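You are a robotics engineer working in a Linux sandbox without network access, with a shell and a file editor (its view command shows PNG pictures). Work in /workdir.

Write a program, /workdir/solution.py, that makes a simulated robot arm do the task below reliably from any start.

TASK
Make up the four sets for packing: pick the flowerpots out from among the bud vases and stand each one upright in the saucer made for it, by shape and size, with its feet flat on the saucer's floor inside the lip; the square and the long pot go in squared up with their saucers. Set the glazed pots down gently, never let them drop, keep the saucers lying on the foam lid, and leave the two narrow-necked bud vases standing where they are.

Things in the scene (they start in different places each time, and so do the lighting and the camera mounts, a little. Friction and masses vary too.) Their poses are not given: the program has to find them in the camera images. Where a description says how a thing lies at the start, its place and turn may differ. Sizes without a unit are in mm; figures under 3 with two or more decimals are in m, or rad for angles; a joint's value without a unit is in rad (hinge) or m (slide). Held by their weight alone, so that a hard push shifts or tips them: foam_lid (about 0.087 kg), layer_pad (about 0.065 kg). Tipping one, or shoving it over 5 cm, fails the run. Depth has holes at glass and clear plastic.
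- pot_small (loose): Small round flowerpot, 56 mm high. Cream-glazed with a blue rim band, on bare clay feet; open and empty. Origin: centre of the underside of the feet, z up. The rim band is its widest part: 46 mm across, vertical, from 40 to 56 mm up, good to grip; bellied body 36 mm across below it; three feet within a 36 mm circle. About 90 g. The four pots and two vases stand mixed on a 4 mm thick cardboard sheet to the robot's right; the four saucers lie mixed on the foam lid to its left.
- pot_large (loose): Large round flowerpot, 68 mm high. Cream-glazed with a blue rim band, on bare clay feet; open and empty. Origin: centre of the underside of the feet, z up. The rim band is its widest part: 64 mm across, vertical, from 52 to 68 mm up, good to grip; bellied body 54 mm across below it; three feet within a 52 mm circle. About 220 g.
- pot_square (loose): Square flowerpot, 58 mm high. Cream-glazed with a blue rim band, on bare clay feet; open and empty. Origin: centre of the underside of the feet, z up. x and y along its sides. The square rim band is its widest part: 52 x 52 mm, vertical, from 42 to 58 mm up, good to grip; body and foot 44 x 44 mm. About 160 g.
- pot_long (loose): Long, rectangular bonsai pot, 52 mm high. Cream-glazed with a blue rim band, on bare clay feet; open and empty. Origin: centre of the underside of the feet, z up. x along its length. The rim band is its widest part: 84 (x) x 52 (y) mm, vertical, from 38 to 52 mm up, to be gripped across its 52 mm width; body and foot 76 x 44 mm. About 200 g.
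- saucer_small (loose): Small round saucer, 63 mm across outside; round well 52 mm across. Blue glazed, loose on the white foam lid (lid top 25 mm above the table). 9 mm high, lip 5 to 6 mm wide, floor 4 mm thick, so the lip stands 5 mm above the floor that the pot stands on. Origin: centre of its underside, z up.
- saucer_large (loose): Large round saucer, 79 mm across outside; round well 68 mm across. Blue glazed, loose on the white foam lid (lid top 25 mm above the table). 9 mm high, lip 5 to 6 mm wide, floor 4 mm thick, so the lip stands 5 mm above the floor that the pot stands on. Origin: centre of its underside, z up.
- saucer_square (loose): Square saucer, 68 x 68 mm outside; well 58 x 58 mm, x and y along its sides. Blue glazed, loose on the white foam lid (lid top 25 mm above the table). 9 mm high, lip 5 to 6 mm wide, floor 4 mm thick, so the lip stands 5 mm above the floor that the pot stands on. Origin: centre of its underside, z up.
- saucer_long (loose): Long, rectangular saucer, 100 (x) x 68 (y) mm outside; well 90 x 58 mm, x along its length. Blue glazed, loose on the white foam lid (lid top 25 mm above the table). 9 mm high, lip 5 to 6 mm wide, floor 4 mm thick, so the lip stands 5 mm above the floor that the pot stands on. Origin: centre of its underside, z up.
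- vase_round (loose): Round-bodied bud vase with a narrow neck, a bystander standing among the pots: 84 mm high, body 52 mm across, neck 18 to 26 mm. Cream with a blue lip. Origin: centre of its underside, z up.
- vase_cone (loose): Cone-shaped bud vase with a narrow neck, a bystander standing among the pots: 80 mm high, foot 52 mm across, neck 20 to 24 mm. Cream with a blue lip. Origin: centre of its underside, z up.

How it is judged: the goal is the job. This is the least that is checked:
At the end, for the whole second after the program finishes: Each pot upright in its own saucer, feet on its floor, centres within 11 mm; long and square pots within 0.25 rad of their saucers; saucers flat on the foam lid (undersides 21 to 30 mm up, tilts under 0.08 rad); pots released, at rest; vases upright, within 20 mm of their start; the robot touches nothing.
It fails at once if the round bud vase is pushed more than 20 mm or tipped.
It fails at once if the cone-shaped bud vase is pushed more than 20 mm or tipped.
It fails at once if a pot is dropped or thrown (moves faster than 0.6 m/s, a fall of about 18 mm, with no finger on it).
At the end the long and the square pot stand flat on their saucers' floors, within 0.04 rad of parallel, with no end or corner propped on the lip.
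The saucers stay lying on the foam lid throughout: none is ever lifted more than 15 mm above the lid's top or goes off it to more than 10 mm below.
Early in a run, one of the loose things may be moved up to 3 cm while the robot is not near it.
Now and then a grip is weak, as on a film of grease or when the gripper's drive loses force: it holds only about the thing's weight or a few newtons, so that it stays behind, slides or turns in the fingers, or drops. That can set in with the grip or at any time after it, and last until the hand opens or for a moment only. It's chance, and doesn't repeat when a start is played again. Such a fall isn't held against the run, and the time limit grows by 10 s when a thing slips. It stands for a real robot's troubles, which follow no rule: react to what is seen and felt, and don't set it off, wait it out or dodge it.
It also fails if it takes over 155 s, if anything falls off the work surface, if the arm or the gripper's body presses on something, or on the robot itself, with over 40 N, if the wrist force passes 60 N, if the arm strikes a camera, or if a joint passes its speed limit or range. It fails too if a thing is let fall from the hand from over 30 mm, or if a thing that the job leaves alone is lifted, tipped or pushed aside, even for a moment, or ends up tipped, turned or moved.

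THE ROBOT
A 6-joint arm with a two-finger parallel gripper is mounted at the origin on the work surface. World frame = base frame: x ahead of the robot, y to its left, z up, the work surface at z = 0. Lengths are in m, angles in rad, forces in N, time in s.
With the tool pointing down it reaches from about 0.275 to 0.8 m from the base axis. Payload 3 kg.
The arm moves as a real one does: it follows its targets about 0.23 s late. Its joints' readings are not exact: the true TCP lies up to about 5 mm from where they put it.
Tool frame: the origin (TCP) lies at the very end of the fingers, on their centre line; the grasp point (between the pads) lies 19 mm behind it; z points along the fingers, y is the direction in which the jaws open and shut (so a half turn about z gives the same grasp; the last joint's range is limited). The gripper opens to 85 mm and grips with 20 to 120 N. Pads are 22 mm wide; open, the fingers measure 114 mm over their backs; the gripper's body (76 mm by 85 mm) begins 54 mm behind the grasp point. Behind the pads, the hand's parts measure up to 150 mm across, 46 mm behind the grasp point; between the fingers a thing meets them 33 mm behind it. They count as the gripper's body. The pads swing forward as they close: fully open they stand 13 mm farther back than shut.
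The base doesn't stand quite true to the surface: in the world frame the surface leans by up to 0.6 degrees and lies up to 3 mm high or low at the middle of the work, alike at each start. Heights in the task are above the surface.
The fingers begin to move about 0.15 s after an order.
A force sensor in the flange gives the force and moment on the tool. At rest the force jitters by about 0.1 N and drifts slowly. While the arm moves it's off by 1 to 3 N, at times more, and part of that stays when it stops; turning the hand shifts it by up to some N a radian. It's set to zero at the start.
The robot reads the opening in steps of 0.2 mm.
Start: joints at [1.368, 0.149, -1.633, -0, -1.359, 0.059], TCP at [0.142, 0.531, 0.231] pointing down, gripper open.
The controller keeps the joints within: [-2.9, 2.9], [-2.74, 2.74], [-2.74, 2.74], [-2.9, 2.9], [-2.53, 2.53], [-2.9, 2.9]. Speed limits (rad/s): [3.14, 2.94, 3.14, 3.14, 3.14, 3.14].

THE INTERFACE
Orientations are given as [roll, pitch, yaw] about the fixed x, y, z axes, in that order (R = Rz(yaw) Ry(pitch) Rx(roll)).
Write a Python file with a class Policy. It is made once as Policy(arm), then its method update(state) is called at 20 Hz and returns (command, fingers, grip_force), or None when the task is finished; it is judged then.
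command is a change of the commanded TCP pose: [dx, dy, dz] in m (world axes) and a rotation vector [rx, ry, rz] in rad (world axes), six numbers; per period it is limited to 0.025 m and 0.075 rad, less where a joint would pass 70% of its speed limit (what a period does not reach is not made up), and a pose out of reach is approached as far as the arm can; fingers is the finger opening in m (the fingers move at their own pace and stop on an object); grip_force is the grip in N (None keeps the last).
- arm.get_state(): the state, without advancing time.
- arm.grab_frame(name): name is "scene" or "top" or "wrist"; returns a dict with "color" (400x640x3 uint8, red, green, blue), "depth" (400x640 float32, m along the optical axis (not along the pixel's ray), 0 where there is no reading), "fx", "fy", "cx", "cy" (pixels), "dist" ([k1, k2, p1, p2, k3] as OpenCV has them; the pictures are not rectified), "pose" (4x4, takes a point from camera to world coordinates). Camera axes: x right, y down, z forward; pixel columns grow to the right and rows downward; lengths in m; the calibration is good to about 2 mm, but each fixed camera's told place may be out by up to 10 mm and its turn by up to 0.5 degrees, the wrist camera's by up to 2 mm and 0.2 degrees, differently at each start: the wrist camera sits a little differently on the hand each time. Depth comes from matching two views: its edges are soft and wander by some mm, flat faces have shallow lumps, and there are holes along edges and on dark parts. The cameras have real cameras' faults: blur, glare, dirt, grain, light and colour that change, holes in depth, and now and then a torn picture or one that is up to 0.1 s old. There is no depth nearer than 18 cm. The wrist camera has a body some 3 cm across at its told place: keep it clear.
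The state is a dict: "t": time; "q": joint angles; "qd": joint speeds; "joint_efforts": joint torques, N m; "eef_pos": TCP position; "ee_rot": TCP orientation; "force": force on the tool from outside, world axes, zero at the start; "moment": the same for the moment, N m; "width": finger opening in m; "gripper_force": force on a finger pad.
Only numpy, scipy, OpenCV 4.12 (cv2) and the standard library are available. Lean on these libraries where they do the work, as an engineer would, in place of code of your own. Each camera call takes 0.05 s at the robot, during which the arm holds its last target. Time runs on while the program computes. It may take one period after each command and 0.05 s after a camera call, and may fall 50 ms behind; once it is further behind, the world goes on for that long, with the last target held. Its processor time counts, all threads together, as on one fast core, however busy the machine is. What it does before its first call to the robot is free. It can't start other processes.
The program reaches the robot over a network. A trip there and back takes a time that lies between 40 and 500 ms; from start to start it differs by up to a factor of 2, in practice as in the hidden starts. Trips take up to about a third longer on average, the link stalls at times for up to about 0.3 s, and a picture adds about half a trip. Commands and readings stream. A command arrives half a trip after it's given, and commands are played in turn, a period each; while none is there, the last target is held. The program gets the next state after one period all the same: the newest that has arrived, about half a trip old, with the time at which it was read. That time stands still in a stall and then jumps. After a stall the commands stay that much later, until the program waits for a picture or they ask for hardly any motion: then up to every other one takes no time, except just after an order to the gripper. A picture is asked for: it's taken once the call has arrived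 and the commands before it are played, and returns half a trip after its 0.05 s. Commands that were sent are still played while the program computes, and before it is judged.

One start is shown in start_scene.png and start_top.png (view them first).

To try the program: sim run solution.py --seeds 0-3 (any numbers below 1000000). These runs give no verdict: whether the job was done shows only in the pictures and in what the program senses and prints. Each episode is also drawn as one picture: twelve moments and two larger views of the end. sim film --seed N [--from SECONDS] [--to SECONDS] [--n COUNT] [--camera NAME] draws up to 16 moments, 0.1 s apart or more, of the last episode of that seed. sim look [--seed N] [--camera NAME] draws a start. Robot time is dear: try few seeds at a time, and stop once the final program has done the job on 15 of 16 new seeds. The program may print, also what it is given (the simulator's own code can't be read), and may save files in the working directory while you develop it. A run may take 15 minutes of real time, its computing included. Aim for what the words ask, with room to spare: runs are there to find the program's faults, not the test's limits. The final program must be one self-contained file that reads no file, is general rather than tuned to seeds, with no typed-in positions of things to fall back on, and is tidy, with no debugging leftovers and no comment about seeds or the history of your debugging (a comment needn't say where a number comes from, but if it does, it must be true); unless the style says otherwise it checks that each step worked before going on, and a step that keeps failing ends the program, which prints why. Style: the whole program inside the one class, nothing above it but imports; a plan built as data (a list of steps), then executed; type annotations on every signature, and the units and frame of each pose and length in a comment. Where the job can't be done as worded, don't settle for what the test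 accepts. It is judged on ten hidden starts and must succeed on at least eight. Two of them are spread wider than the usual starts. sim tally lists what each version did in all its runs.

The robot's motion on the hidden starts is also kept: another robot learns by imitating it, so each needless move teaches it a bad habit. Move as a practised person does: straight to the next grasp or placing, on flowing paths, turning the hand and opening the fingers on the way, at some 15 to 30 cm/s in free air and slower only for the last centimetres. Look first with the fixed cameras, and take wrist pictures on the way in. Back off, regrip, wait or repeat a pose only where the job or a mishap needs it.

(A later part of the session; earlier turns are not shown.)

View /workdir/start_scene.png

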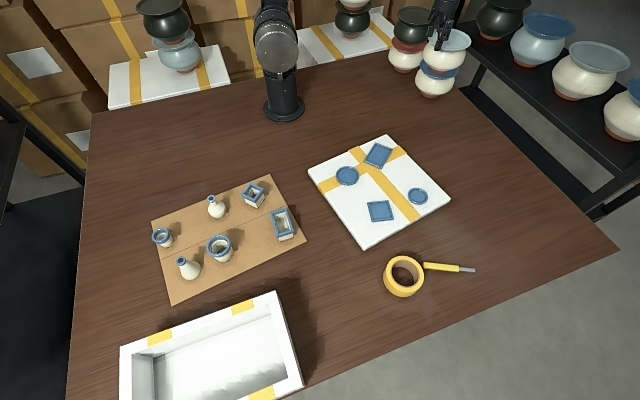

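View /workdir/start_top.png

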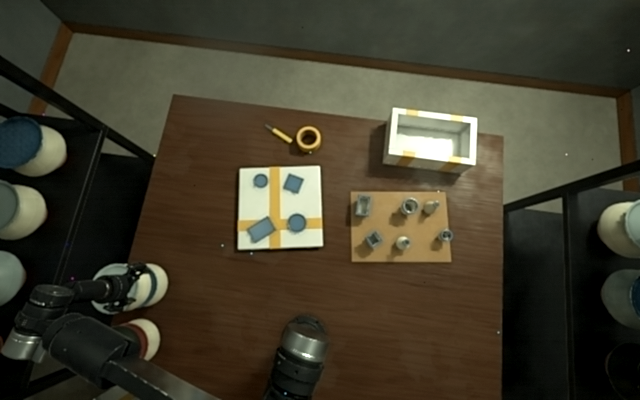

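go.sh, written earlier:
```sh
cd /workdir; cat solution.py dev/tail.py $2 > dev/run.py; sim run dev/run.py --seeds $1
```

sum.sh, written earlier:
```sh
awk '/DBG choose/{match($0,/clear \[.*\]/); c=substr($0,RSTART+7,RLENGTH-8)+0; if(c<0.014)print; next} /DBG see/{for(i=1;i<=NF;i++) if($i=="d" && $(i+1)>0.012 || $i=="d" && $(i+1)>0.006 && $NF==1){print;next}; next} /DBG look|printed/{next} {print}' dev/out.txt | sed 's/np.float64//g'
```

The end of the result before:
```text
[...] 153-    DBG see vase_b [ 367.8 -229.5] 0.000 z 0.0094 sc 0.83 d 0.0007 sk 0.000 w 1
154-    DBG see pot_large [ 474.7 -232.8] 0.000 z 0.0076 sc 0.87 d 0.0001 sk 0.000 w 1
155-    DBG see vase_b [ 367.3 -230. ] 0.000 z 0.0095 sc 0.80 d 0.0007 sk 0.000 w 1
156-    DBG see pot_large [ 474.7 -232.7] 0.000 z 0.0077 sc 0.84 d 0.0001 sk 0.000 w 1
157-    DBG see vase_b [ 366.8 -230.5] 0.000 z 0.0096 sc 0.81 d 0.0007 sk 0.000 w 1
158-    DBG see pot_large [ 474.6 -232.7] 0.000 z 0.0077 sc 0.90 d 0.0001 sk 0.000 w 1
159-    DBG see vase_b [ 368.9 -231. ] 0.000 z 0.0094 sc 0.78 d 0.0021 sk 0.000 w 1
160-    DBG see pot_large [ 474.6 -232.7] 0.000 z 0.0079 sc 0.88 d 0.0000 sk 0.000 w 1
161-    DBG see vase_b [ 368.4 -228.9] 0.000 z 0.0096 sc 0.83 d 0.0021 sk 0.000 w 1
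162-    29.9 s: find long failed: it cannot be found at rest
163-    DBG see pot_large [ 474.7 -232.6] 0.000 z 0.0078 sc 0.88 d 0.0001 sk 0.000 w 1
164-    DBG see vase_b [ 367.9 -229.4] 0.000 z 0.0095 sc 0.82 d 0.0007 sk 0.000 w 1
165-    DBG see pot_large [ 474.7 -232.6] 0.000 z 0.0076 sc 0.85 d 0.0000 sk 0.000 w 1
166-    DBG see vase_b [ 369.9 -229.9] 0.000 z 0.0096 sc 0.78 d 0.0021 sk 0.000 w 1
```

```bash
cd /workdir && python3 - <<'E'
s=open('solution.py').read()
old=s[s.index("        self.things[key] = replace(home, shape=self.SHAPES[key], yaw="):s.index("    # ------------------------------------------------------------------ handling")]
new='''        endwise = self._too_wide(pot.shape)
        self.things[key] = replace(home, shape=self.SHAPES[key], yaw=self.pose[3] + np.pi / 2 * endwise, yaw_weight=0.0)
        self.ground = self.ground[:0]
        if endwise:  # rising straight up, the fingers would catch under the rim band
            away = self.pose + np.r_[self._hand_frame(self.pose).apply([0, 0, 0.045]), 0, 0]
            yield from self._fly(away, self.pose[2], speed=0.1)
            yield from self._arrive(0.01)

'''
s=s.replace(old,new)
s=s.replace('''        yield from self._fly(view, cruise=view[2])
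        saucer = self._fit(self._cloud(self._grab("wrist")), self.things[key], 0.07, 0.5)''','''        yield from self._fly(view, cruise=view[2])
        yield from self._arrive(0.01)
        saucer = self._fit(self._cloud(self._grab("wrist")), self.things[key], 0.07, 0.5)''')
open('solution.py','w').write(s)
E
grep -n "delay=" dev/drop.py
```

```text
9:            if s._t0 is None: s._t0=st['t']; s._delay=s._r.uniform(*DELAY)
```

```bash
cd /workdir && python3 - <<'E'
s=open('solution.py').read()
old=s[s.index("        if endwise:  #"):s.index("    # ------------------------------------------------------------------ handling")]
new='''        for _ in range(12 * endwise):  # back out along the fingers: rising, they would catch under the rim band
            self.pose[:3] += self._hand_frame(self.pose).apply([0, 0, 0.004])
            yield

'''
s=s.replace(old,new)
open('solution.py','w').write(s)
d=open('dev/drop.py').read()
open('dev/drop_long.py','w').write(d.replace("if s.held and s.held not in","if s.held=='long' and s.held not in").replace("DELAY=(0.9,2.6)","DELAY=(1.3,1.35)"))
E
python3 dev/log.py 01581e15 6.8 9.0 | cut -c1-150 | head -50
```

```text
6.80 [ 426.2 -106.6   31.7] [-0.87  0.  ] [ 425.8 -106.2   40.6] F [ 1.7 -2.8  0.1] M [0.09 0.09 0.11] w 72.1/72 g 0.0 cpu 0.00
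6.83 [ 426.2 -106.6   31.7] [-0.87  0.  ] [ 425.7 -106.2   38.4] F [ 2.7 -2.8 -0. ] M [0.09 0.11 0.13] w 72.1/72 g 0.0 cpu 0.00
6.89 [ 426.2 -106.6   33.7] [-0.87  0.  ] [ 425.7 -106.2   35.9] F [ 2.  -3.2  0.1] M [0.11 0.1  0.14] w 72.1/0 g 0.0 cpu 0.00
6.95 [ 426.2 -106.6   33.7] [-0.87  0.  ] [ 425.9 -106.3   34.5] F [ 2.8 -2.8 -0.6] M [0.1  0.08 0.13] w 72.1/0 g 0.0 cpu 0.00
7.00 [ 426.2 -106.6   33.7] [-0.87  0.  ] [ 426.2 -106.3   33.9] F [ 2.3 -2.9 -0.2] M [0.12 0.07 0.14] w 72.1/0 g 0.0 cpu 0.00
7.04 [ 426.2 -106.6   33.7] [-0.87  0.  ] [ 426.3 -106.3   33.5] F [ 2.6 -2.9 -0.4] M [0.1  0.09 0.13] w 72.1/0 g 0.0 cpu 0.00
7.10 [ 426.2 -106.6   33.7] [-0.87  0.  ] [ 426.4 -106.4   33.3] F [ 2.8 -2.8 -0.2] M [0.11 0.1  0.12] w 72.1/0 g 0.0 cpu 0.00
7.14 [ 426.2 -106.6   33.7] [-0.87  0.  ] [ 426.4 -106.4   33.3] F [ 2.4 -2.9  0.1] M [0.1  0.1  0.13] w 71.4/0 g 0.0 cpu 0.00
7.20 [ 426.2 -106.6   33.7] [-0.87  0.  ] [ 426.4 -106.3   33.3] F [ 2.3 -2.8 -0.2] M [0.09 0.1  0.14] w 63.8/0 g 0.0 cpu 0.00
7.25 [ 426.2 -106.6   33.7] [-0.87  0.  ] [ 426.4 -106.3   33.3] F [ 2.5 -3.   0. ] M [0.1  0.1  0.14] w 56.6/0 g 0.0 cpu 0.00
7.28 [ 426.2 -106.6   33.7] [-0.87  0.  ] [ 426.4 -106.4   33.3] F [ 1.7 -1.7  9.5] M [ 0.37 -0.11  0.12] w 51.7/0 g 9.1 cpu 0.00
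7.35 [ 426.2 -106.6   35.2] [-0.87  0.  ] [ 426.5 -106.4   33.4] F [ 3.6 -1.1 10.9] M [ 0.38 -0.06  0.12] w 51.5/48 g 26.4 cpu 0.01
7.39 [ 426.2 -106.6   37. ] [-0.87  0.  ] [ 426.5 -106.4   33.4] F [ 3.7 -1.3 11.1] M [ 0.34 -0.04  0.11] w 51.5/48 g 26.4 cpu 0.00
7.45 [ 426.2 -106.6   39.4] [-0.87  0.  ] [ 426.5 -106.4   33.4] F [ 3.3 -0.8 11.1] M [ 0.36 -0.03  0.12] w 51.5/48 g 26.4 cpu 0.00
7.49 [ 426.2 -106.6   42.3] [-0.87  0.  ] [ 426.5 -106.4   33.4] F [ 3.4 -1.  10.6] M [ 0.36 -0.03  0.11] w 51.5/48 g 26.4 cpu 0.00
7.54 [ 426.2 -106.6   46. ] [-0.87  0.  ] [ 426.5 -106.4   33.4] F [ 3.7 -1.1 11.1] M [ 0.35 -0.03  0.12] w 51.5/48 g 26.4 cpu 0.00
7.58 [ 426.2 -106.6   50.5] [-0.87  0.  ] [ 426.5 -106.4   33.4] F [ 3.6 -1.2 10.9] M [ 0.36 -0.04  0.11] w 51.5/48 g 26.4 cpu 0.00
7.62 [ 426.2 -106.6   56.3] [-0.87  0.  ] [ 426.5 -106.4   33.4] F [ 3.6 -1.  10.8] M [ 0.36 -0.03  0.11] w 51.5/48 g 26.4 cpu 0.00
7.70 [ 426.2 -106.6   63.4] [-0.87  0.  ] [ 426.3 -106.3   33.5] F [ 2.9 -2.5 -0.9] M [ 0.12 -0.04  0.12] w 51.5/48 g 26.2 cpu 0.00
7.74 [ 426.2 -106.6   72.4] [-0.87  0.  ] [ 425.5 -106.2   34.1] F [ 2.8 -2.9 -1.8] M [0.07 0.05 0.14] w 51.5/48 g 26.6 cpu 0.00
7.80 [ 426.2 -106.6   83.5] [-0.87  0.  ] [ 423.7 -105.9   36. ] F [ 1.6 -2.4 -2.7] M [0.08 0.09 0.11] w 51.5/48 g 26.6 cpu 0.00
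7.83 [ 426.2 -106.6   93.7] [-0.87  0.  ] [ 423.1 -105.8   37.3] F [ 2.7 -2.1 -3. ] M [0.09 0.07 0.1 ] w 51.5/48 g 26.6 cpu 0.00
7.89 [ 426.8 -105.7  102. ] [-0.86  0.  ] [ 421.7 -105.5   41.9] F [ 2.2 -2.1 -2.6] M [0.07 0.15 0.12] w 51.5/48 g 26.6 cpu 0.00
7.93 [ 428.2 -103.9  108.7] [-0.84  0.  ] [ 421.4 -105.5   46. ] F [ 2.2 -1.8 -2.4] M [0.08 0.15 0.11] w 51.5/48 g 26.6 cpu 0.00
7.99 [ 430.3 -101.3  113.5] [-0.81  0.  ] [ 422.2 -105.6   53.8] F [ 1.9 -3.4 -3. ] M [0.1  0.07 0.12] w 51.5/48 g 26.6 cpu 0.00
8.05 [433.  -97.7 116.7] [-0.78  0.  ] [ 423.4 -105.8   63.4] F [ 2.9 -2.4 -1.4] M [0.08 0.07 0.1 ] w 51.5/48 g 26.6 cpu 0.00
8.10 [436.5 -93.3 117.9] [-0.73  0.  ] [ 424.2 -106.    72.1] F [ 2.5 -2.9 -1.6] M [0.09 0.06 0.13] w 51.5/48 g 26.6 cpu 0.00
8.15 [440.6 -88.  117.9] [-0.68  0.  ] [ 424.7 -106.1   80.8] F [ 3.  -2.8 -1.1] M [0.09 0.1  0.13] w 51.5/48 g 26.6 cpu 0.00
8.19 [444.7 -82.7 117.9] [-0.63  0.  ] [ 425.2 -106.1   87.6] F [ 1.8 -2.6 -1.4] M [0.09 0.07 0.11] w 51.5/48 g 26.6 cpu 0.00
8.25 [448.8 -77.5 117.9] [-0.57  0.  ] [ 426.2 -106.2   96.3] F [ 2.1 -3.7 -2. ] M [0.03 0.12 0.15] w 51.5/48 g 26.6 cpu 0.00
8.29 [452.8 -72.2 117.9] [-0.52  0.  ] [ 427.4 -105.5  101.6] F [ 1.6 -3.2 -0.8] M [0.04 0.11 0.11] w 51.5/48 g 26.6 cpu 0.00
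8.35 [456.9 -66.9 117.9] [-0.46  0.  ] [ 430.  -103.   107.4] F [ 1.3 -3.  -1.6] M [0.06 0.11 0.13] w 51.5/48 g 26.6 cpu 0.00
8.40 [461.  -61.7 117.9] [-0.41  0.  ] [432.7 -99.9 111. ] F [ 2.4 -2.8 -3.4] M [0.03 0.15 0.11] w 51.5/48 g 26.6 cpu 0.00
8.45 [465.1 -56.4 117.9] [-0.36  0.  ] [436.1 -96.2 114.4] F [ 0.8 -2.9 -2.6] M [0.07 0.12 0.13] w 51.5/48 g 26.6 cpu 0.00
8.47 [469.2 -51.1 117.9] [-0.3  0. ] [437.4 -94.8 115.6] F [ 1.  -2.1 -1.7] M [0.06 0.1  0.11] w 51.5/48 g 26.6 cpu 0.00
8.47 [473.3 -45.9 117.9] [-0.25  0.  ] [437.4 -94.8 115.6] F [ 1.  -2.1 -1.7] M [0.06 0.1  0.11] w 51.5/48 g 26.6 cpu 0.00
8.60 [477.4 -40.6 117.9] [-0.19  0.  ] [448.  -82.6 120.7] F [ 2.6 -2.9 -1.4] M [0.06 0.1  0.12] w 51.5/48 g 26.6 cpu 0.00
8.65 [481.5 -35.3 117.9] [-0.14  0.  ] [451.7 -78.  121.1] F [ 2.6 -1.5 -1.5] M [0.09 0.08 0.11] w 51.5/48 g 26.6 cpu 0.00
8.70 [485.5 -30.1 117.9] [-0.09  0.  ] [454.7 -74.  121.3] F [ 2.9 -1.7 -2.5] M [0.08 0.09 0.14] w 51.5/48 g 26.6 cpu 0.00
8.75 [489.6 -24.8 117.9] [-0.03  0.  ] [457.6 -70.  121.3] F [ 1.6 -1.6 -1.9] M [0.04 0.1  0.11] w 51.5/48 g 26.6 cpu 0.00
8.80 [493.7 -19.5 117.9] [0.02 0.  ] [460.7 -65.9 121.5] F [ 1.9 -1.4 -2.1] M [0.04 0.1  0.1 ] w 51.5/48 g 26.6 cpu 0.00
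8.83 [497.8 -14.3 117.9] [0.08 0.  ] [463.  -63.  121.5] F [ 2.5 -1.4 -1.8] M [0.05 0.11 0.12] w 51.5/48 g 26.6 cpu 0.00
8.89 [501.9  -9.  117.9] [0.13 0.  ] [467.3 -57.7 121.7] F [ 1.8 -1.2 -1.1] M [0.04 0.09 0.1 ] w 51.5/48 g 26.6 cpu 0.00
8.95 [506.   -3.7 117.9] [0.18 0.  ] [471.8 -52.1 121.9] F [ 1.  -1.5 -1.3] M [0.02 0.08 0.09] w 51.5/48 g 26.6 cpu 0.00
8.99 [510.1   1.5 117.9] [0.24 0.  ] [475.1 -47.9 121.9] F [ 1.9 -1.1 -1.5] M [0.02 0.1  0.1 ] w 51.5/48 g 26.6 cpu 0.00
```

```bash
cd /workdir && sed -i 's/DELAY=(1.3,1.35)/DELAY=(1.52,1.53)/' dev/drop_long.py && sh dev/go.sh 17 dev/drop_long.py > dev/out.txt; sh dev/sum.sh
```

```text
seed 17: ran (62.27 s, 1.57 s of it while the program computed)
  peaks (forces smoothed over 0.04 s; joint_speed as a share of its limit): {'wrist_N': 26.06, 'joint_speed': 0.63}
    ID efe7744b
    DBG saucers [0.67, 0.74, 0.93, 0.81]
    DROP long 8.7917 [ 0.472 -0.051  0.122]
    9.1 s: place long failed: it slipped out of the fingers
    DBG stray [ 0.504 -0.054  0.03   5.124  1.386  1.541] 0.54 other 1.61 air 0.07
    DBG stray [ 0.505 -0.054  0.03   5.13   1.389  1.541] 0.62 other 1.6 air 0.08
    DBG fault long off 0.1498 skew 0.815 tilt 0.000 dz -0.0054 score 0.00 0.67
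    DBG standup [ 0.495 -0.031] 0.026 -1.16 1.39 [ 0.502 -0.047  0.016 -1.159  0.039] [20.1 93.9] [0.003 0.003]
    DBG choose pot_long [ 0.422 -0.12   0.024 -1.857 -1.15 ] clear [0.0046]
    DBG choose pot_long [ 0.422 -0.12   0.024 -1.857 -1.15 ] clear [0.0046]
    DBG touch long above -0.0012 cmd -0.0031 [0.9 1.2 2.1 3.  3.9] 30.498673366382718
    DBG hold long [-0.0005 -0.0271 -0.    ] [-0.     -0.0273 -0.0071] [(0.88), (0.88)] 83 200 163
    DBG touch long above 0.0007 cmd -0.0011 [-1.2 -0.6 -0.7  0.7  1.9] 26.83932065963745
    DBG fault long off 0.0008 skew 0.000 tilt 0.001 dz 0.0003 score 0.92 0.45
    DBG hold small [-0.0003 -0.032   0.    ] [-0.0009 -0.0312  0.0205] [(1.4), (1.4)] 106 179 52
    DBG touch small above -0.0006 cmd -0.0020 [-0.  -0.  -0.  -0.   4.3] 26.0219769179821
    DBG fault small off 0.0009 skew 0.000 tilt 0.007 dz -0.0010 score 0.88 0.58
    DBG hold large [-0.0003 -0.0406  0.    ] [ 0.     -0.0412 -0.0057] [(3.11), (3.1)] 94 200 232
    DBG touch large above -0.0007 cmd -0.0023 [-1.3 -1.1 -1.  -0.7  2.5] 28.23444189503789
    DBG fault large off 0.0005 skew 0.000 tilt 0.004 dz -0.0009 score 0.89 0.46
    DBG hold square [-0.0003 -0.0331  0.    ] [-0.0011 -0.0327 -0.0146] [(0.77), (0.77)] 100 185 121
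    DBG touch square above 0.0001 cmd -0.0017 [-1.2 -0.8 -0.9  1.9  3.5] 27.03527569770813
    DBG fault square off 0.0016 skew 0.003 tilt 0.003 dz 0.0002 score 0.89 0.45
    All four pots stand in their saucers.
seed 17 drawn, picture: /workdir/pics/film_43_17.png
1 run
```

```bash
cd /workdir && cp solution.py dev/src.py && sed -i 's/cat solution.py/cat dev\/src.py/' dev/go.sh && python3 - <<'E'
s=open('dev/src.py').read()
s=''.join(l for l in s.splitlines(True) if 'DBG' not in l)
def r(a,b):
    global s
    assert s.count(a)==1,a
    s=s.replace(a,b)
r('''        best = poses[self._costs(poses, key, self.pose).argmin()]
        return best
''','''        return poses[self._costs(poses, key, self.pose).argmin()]
''')
r('''            if not fault:
                return
        raise self.Failure(fault)
''','''            if not fault:
                offset, skew = self._misplacement(name)
                print(f"{self.state['t']:.1f} s: {name} is seated, {offset * 1000:.1f} mm and {skew:.3f} rad off")
                return
        raise self.Failure(fault)
''')
r('''    def _fault(self, name: str) -> str:
        """What is wrong with a pot's stand in its saucer, by the latest pictures; empty if nothing is."""
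        pot, seat = self.things["pot_" + name], self._seat(name)
        offset, skew = np.linalg.norm(pot.xy - seat.xy), abs(self._skew(pot, seat))
''','''    def _misplacement(self, name: str) -> tuple[float, float]:
        """How far (m) a pot is from the middle of its saucer, and by how much (rad) it is turned against it."""
        pot, seat = self.things["pot_" + name], self._seat(name)
        return float(np.linalg.norm(pot.xy - seat.xy)), abs(self._skew(pot, seat))

    def _fault(self, name: str) -> str:
        """What is wrong with a pot's stand in its saucer, by the latest pictures; empty if nothing is."""
        pot, seat = self.things["pot_" + name], self._seat(name)
        offset, skew = self._misplacement(name)
''')
open('solution.py','w').write(s)
E
awk 'length>120{print FILENAME":"FNR": "length": "$0}' solution.py; python3 -m pyflakes solution.py 2>&1 | head
```

```text
solution.py:369: 121:         lost = self.held is not None and self.state["width"] < self.opening + 0.001 and self.state["gripper_force"] < 0.3
solution.py:960: 127:             return np.r_[grazing, gripped / 0.003, (hold - self.hold)[1:] / [0.02, 0.1], 3 * shell / np.sqrt(len(shell) + 100)]
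solution.py:962: 122:         fits = [least_squares(misfit, self.hold - [0, slide, 0], x_scale=[0.001, 0.001, 0.03], loss="cauchy", f_scale=2.0,
solution.py:991: 122:         lumps = [cloud[labels[cells] == label] for label in range(1, count + 1) if (high & (labels == label)).sum() >= 14]
solution.py:999: 126:         pixels = cv2.projectPoints(points, np.zeros(3), np.zeros(3), self._matrix(frame), np.asarray(frame["dist"], float))[0]
solution.py:1024: 134:             local = (np.vstack([points, frame["pose"][:3, 3]]) - pose[:3]) @ Rotation.from_euler("ZYZ", pose[3:]).as_matrix() + centre
```

```bash
cd /workdir && python3 - <<'E'
s=open('solution.py').read()
def r(a,b):
    global s
    assert s.count(a)==1,a
    s=s.replace(a,b)
r('''        lost = self.held is not None and self.state["width"] < self.opening + 0.001 and self.state["gripper_force"] < 0.3
''','''        empty = self.state["width"] < self.opening + 0.001 and self.state["gripper_force"] < 0.3
        lost = self.held is not None and empty
''')
r('''            return np.r_[grazing, gripped / 0.003, (hold - self.hold)[1:] / [0.02, 0.1], 3 * shell / np.sqrt(len(shell) + 100)]

        fits = [least_squares(misfit, self.hold - [0, slide, 0], x_scale=[0.001, 0.001, 0.03], loss="cauchy", f_scale=2.0,
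                              ftol=1e-3, max_nfev=15) for slide in (0.0, 0.012)]
''','''            slip = (hold - self.hold)[1:] / [0.02, 0.1]
            return np.r_[grazing, gripped / 0.003, slip, 3 * shell / np.sqrt(len(shell) + 100)]

        fits = [least_squares(misfit, self.hold - [0, slide, 0], x_scale=[0.001, 0.001, 0.03], loss="cauchy",
                              f_scale=2.0, ftol=1e-3, max_nfev=15) for slide in (0.0, 0.012)]
''')
r('''        lumps = [cloud[labels[cells] == label] for label in range(1, count + 1) if (high & (labels == label)).sum() >= 14]
''','''        lumps = [cloud[labels[cells] == n] for n in range(1, count + 1) if (high & (labels == n)).sum() >= 14]
''')
r('''        pixels = cv2.projectPoints(points, np.zeros(3), np.zeros(3), self._matrix(frame), np.asarray(frame["dist"], float))[0]
''','''        pixels, _ = cv2.projectPoints(points, np.zeros(3), np.zeros(3), *self._lens(frame))
''')
r('''            flat = cv2.undistortPoints(pixels, self._matrix(frame), np.asarray(frame["dist"], float))
''','''            flat = cv2.undistortPoints(pixels, *self._lens(frame))
''')
r('''    def _matrix(frame: dict[str, Any]) -> np.ndarray:
        return np.array([[frame["fx"], 0, frame["cx"]], [0, frame["fy"], frame["cy"]], [0, 0, 1]])
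''','''    def _lens(frame: dict[str, Any]) -> tuple[np.ndarray, np.ndarray]:
        """A frame's camera matrix (pixels) and distortion, as OpenCV takes them."""
        matrix = np.array([[frame["fx"], 0, frame["cx"]], [0, frame["fy"], frame["cy"]], [0, 0, 1]])
        return matrix, np.asarray(frame["dist"], float)
''')
r('''            local = (np.vstack([points, frame["pose"][:3, 3]]) - pose[:3]) @ Rotation.from_euler("ZYZ", pose[3:]).as_matrix() + centre
''','''            axes = Rotation.from_euler("ZYZ", pose[3:]).as_matrix()
            local = (np.vstack([points, frame["pose"][:3, 3]]) - pose[:3]) @ axes + centre
''')
r('''    def _hand_frame(poses: np.ndarray) -> Rotation:
''','''    def _hand_frame(poses: np.ndarray) -> Rotation:
        """The rotation from the hand frame to the world frame, for one pose or several."""
''')
r('''    def update(self, state: dict[str, Any]) -> Optional[tuple[np.ndarray, float, float]]:
''','''    def update(self, state: dict[str, Any]) -> Optional[tuple[np.ndarray, float, float]]:
        """Runs the plan for one period; returns the TCP's move (m and rad, world axes), opening (m) and grip (N)."""
''')
r('''    class Step(NamedTuple):
        action: str
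''','''    class Step(NamedTuple):
        """One entry of the plan."""
        action: str
''')
# units of the local poses
r('''        over = np.array([*self.lid, 0.235, yaw, 0.0])
''','''        over = np.array([*self.lid, 0.235, yaw, 0.0])  # pose (m and rad, world frame) that shows the whole lid
''')
r('''        top = pot.base + pot.shape.height
        cruise''','''        top = pot.base + pot.shape.height  # m, world frame, like the other heights here
        cruise''')
r('''        hang = -self.hold[1]
''','''        hang = -self.hold[1]  # m: how far the feet are below the TCP
''')
r('''        height = pot.base + pot.shape.height + 0.1
''','''        height = pot.base + pot.shape.height + 0.1  # m, world frame: of the TCP when the picture is taken
''')
r('''        view[2] = 0.2
''','''        view[2] = 0.2  # m, world frame
''')
r('''        corner, cell = cloud[:, :2].min(axis=0), 0.008
''','''        corner, cell = cloud[:, :2].min(axis=0), 0.008  # m, world frame: the grid of a height map
''')
r('''        corner, cell = cloud[:, :2].min(axis=0), 0.005
''','''        corner, cell = cloud[:, :2].min(axis=0), 0.005  # m, world frame: the grid of a height map
''')
r('''    def _inspect(self, name''','''    def _inspect(self, name''')
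open('solution.py','w').write(s)
E
awk 'length>120{print FILENAME":"FNR": "length": "$0}' solution.py; grep -n -i "seed\|dbg\|debug\|_matrix(" solution.py | grep -v as_matrix; python3 - <<'E'
import ast,numpy as np
from scipy.spatial import KDTree
print(KDTree(np.zeros((0,2))).query(np.zeros((2,2)),distance_upper_bound=.1))
src=open('/workdir/solution.py').read(); t=ast.parse(src)
print([type(n).__name__ for n in t.body])
names={n.id for n in ast.walk(t) if isinstance(n,ast.Name)}|{n.attr for n in ast.walk(t) if isinstance(n,ast.Attribute)}
for n in ast.walk(t):
    if isinstance(n,(ast.Import,ast.ImportFrom)):
        for a in n.names:
            if (a.asname or a.name) not in names: print('unused',a.name)
    if isinstance(n,ast.FunctionDef):
        if n.returns is None or any(a.annotation is None for a in n.args.args if a.arg!='self'): print('annot',n.name)
        if n.name not in names and n.name not in('update','__init__'): print('unused fn',n.name)
        st={x.id for x in ast.walk(n) if isinstance(x,ast.Name) and isinstance(x.ctx,ast.Store)}; ld={x.id for x in ast.walk(n) if isinstance(x,ast.Name) and isinstance(x.ctx,ast.Load)}
        if st-ld-{'_'}: print('unused var',n.name,st-ld)
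import re
for c in re.findall(r'^    ([A-Z_]+) =',src,re.M):
    if src.count(c)<2: print('const',c)
E
```

```bash
cd /workdir && sim run solution.py --seeds 100-103
```

```text
(array([inf, inf]), array([0, 0]))
['ImportFrom', 'ImportFrom', 'ImportFrom', 'ImportFrom', 'ImportFrom', 'Import', 'Import', 'ImportFrom', 'ImportFrom', 'ImportFrom', 'ImportFrom', 'ClassDef']
```

```text
seed 100: ran (45.84 s, 0.48 s of it while the program computed)
  peaks (forces smoothed over 0.04 s; joint_speed as a share of its limit): {'wrist_N': 19.16, 'joint_speed': 0.27}
  printed:
    13.6 s: large is seated, 1.7 mm and 0.000 rad off
    23.4 s: small is seated, 1.3 mm and 0.000 rad off
    34.4 s: long is seated, 1.5 mm and 0.001 rad off
    44.3 s: square is seated, 1.0 mm and 0.002 rad off
    All four pots stand in their saucers.
seed 101: ran (40.93 s, 0.28 s of it while the program computed)
  peaks (forces smoothed over 0.04 s; joint_speed as a share of its limit): {'wrist_N': 23.83, 'joint_speed': 0.33}
  printed:
    11.5 s: long is seated, 0.6 mm and 0.006 rad off
    20.5 s: small is seated, 0.9 mm and 0.000 rad off
    30.4 s: large is seated, 1.2 mm and 0.000 rad off
    39.4 s: square is seated, 1.0 mm and 0.003 rad off
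    All four pots stand in their saucers.
seed 102: ran (45.16 s, 0.18 s of it while the program computed)
  peaks (forces smoothed over 0.04 s; joint_speed as a share of its limit): {'wrist_N': 23.01, 'joint_speed': 0.26}
  printed:
    11.7 s: square is seated, 1.1 mm and 0.001 rad off
    22.5 s: small is seated, 1.6 mm and 0.000 rad off
    33.0 s: large is seated, 1.1 mm and 0.000 rad off
    43.7 s: long is seated, 1.6 mm and 0.001 rad off
    All four pots stand in their saucers.
seed 103: ran (45.66 s, 0.44 s of it while the program computed)
  peaks (forces smoothed over 0.04 s; joint_speed as a share of its limit): {'wrist_N': 21.13, 'joint_speed': 0.24}
  printed:
    12.1 s: small is seated, 1.7 mm and 0.000 rad off
    22.5 s: square is seated, 1.4 mm and 0.004 rad off
    33.1 s: large is seated, 1.9 mm and 0.000 rad off
    44.1 s: long is seated, 1.5 mm and 0.000 rad off
    All four pots stand in their saucers.
seed 100 drawn, picture: /workdir/pics/film_47_100.png
seed 101 drawn, picture: /workdir/pics/film_47_101.png
seed 102 drawn, picture: /workdir/pics/film_47_102.png
seed 103 drawn, picture: /workdir/pics/film_47_103.png
4 run
```

View /workdir/pics/film_47_100.png

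View /workdir/pics/film_47_101.png

View /workdir/pics/film_47_102.png

View /workdir/pics/film_47_103.png

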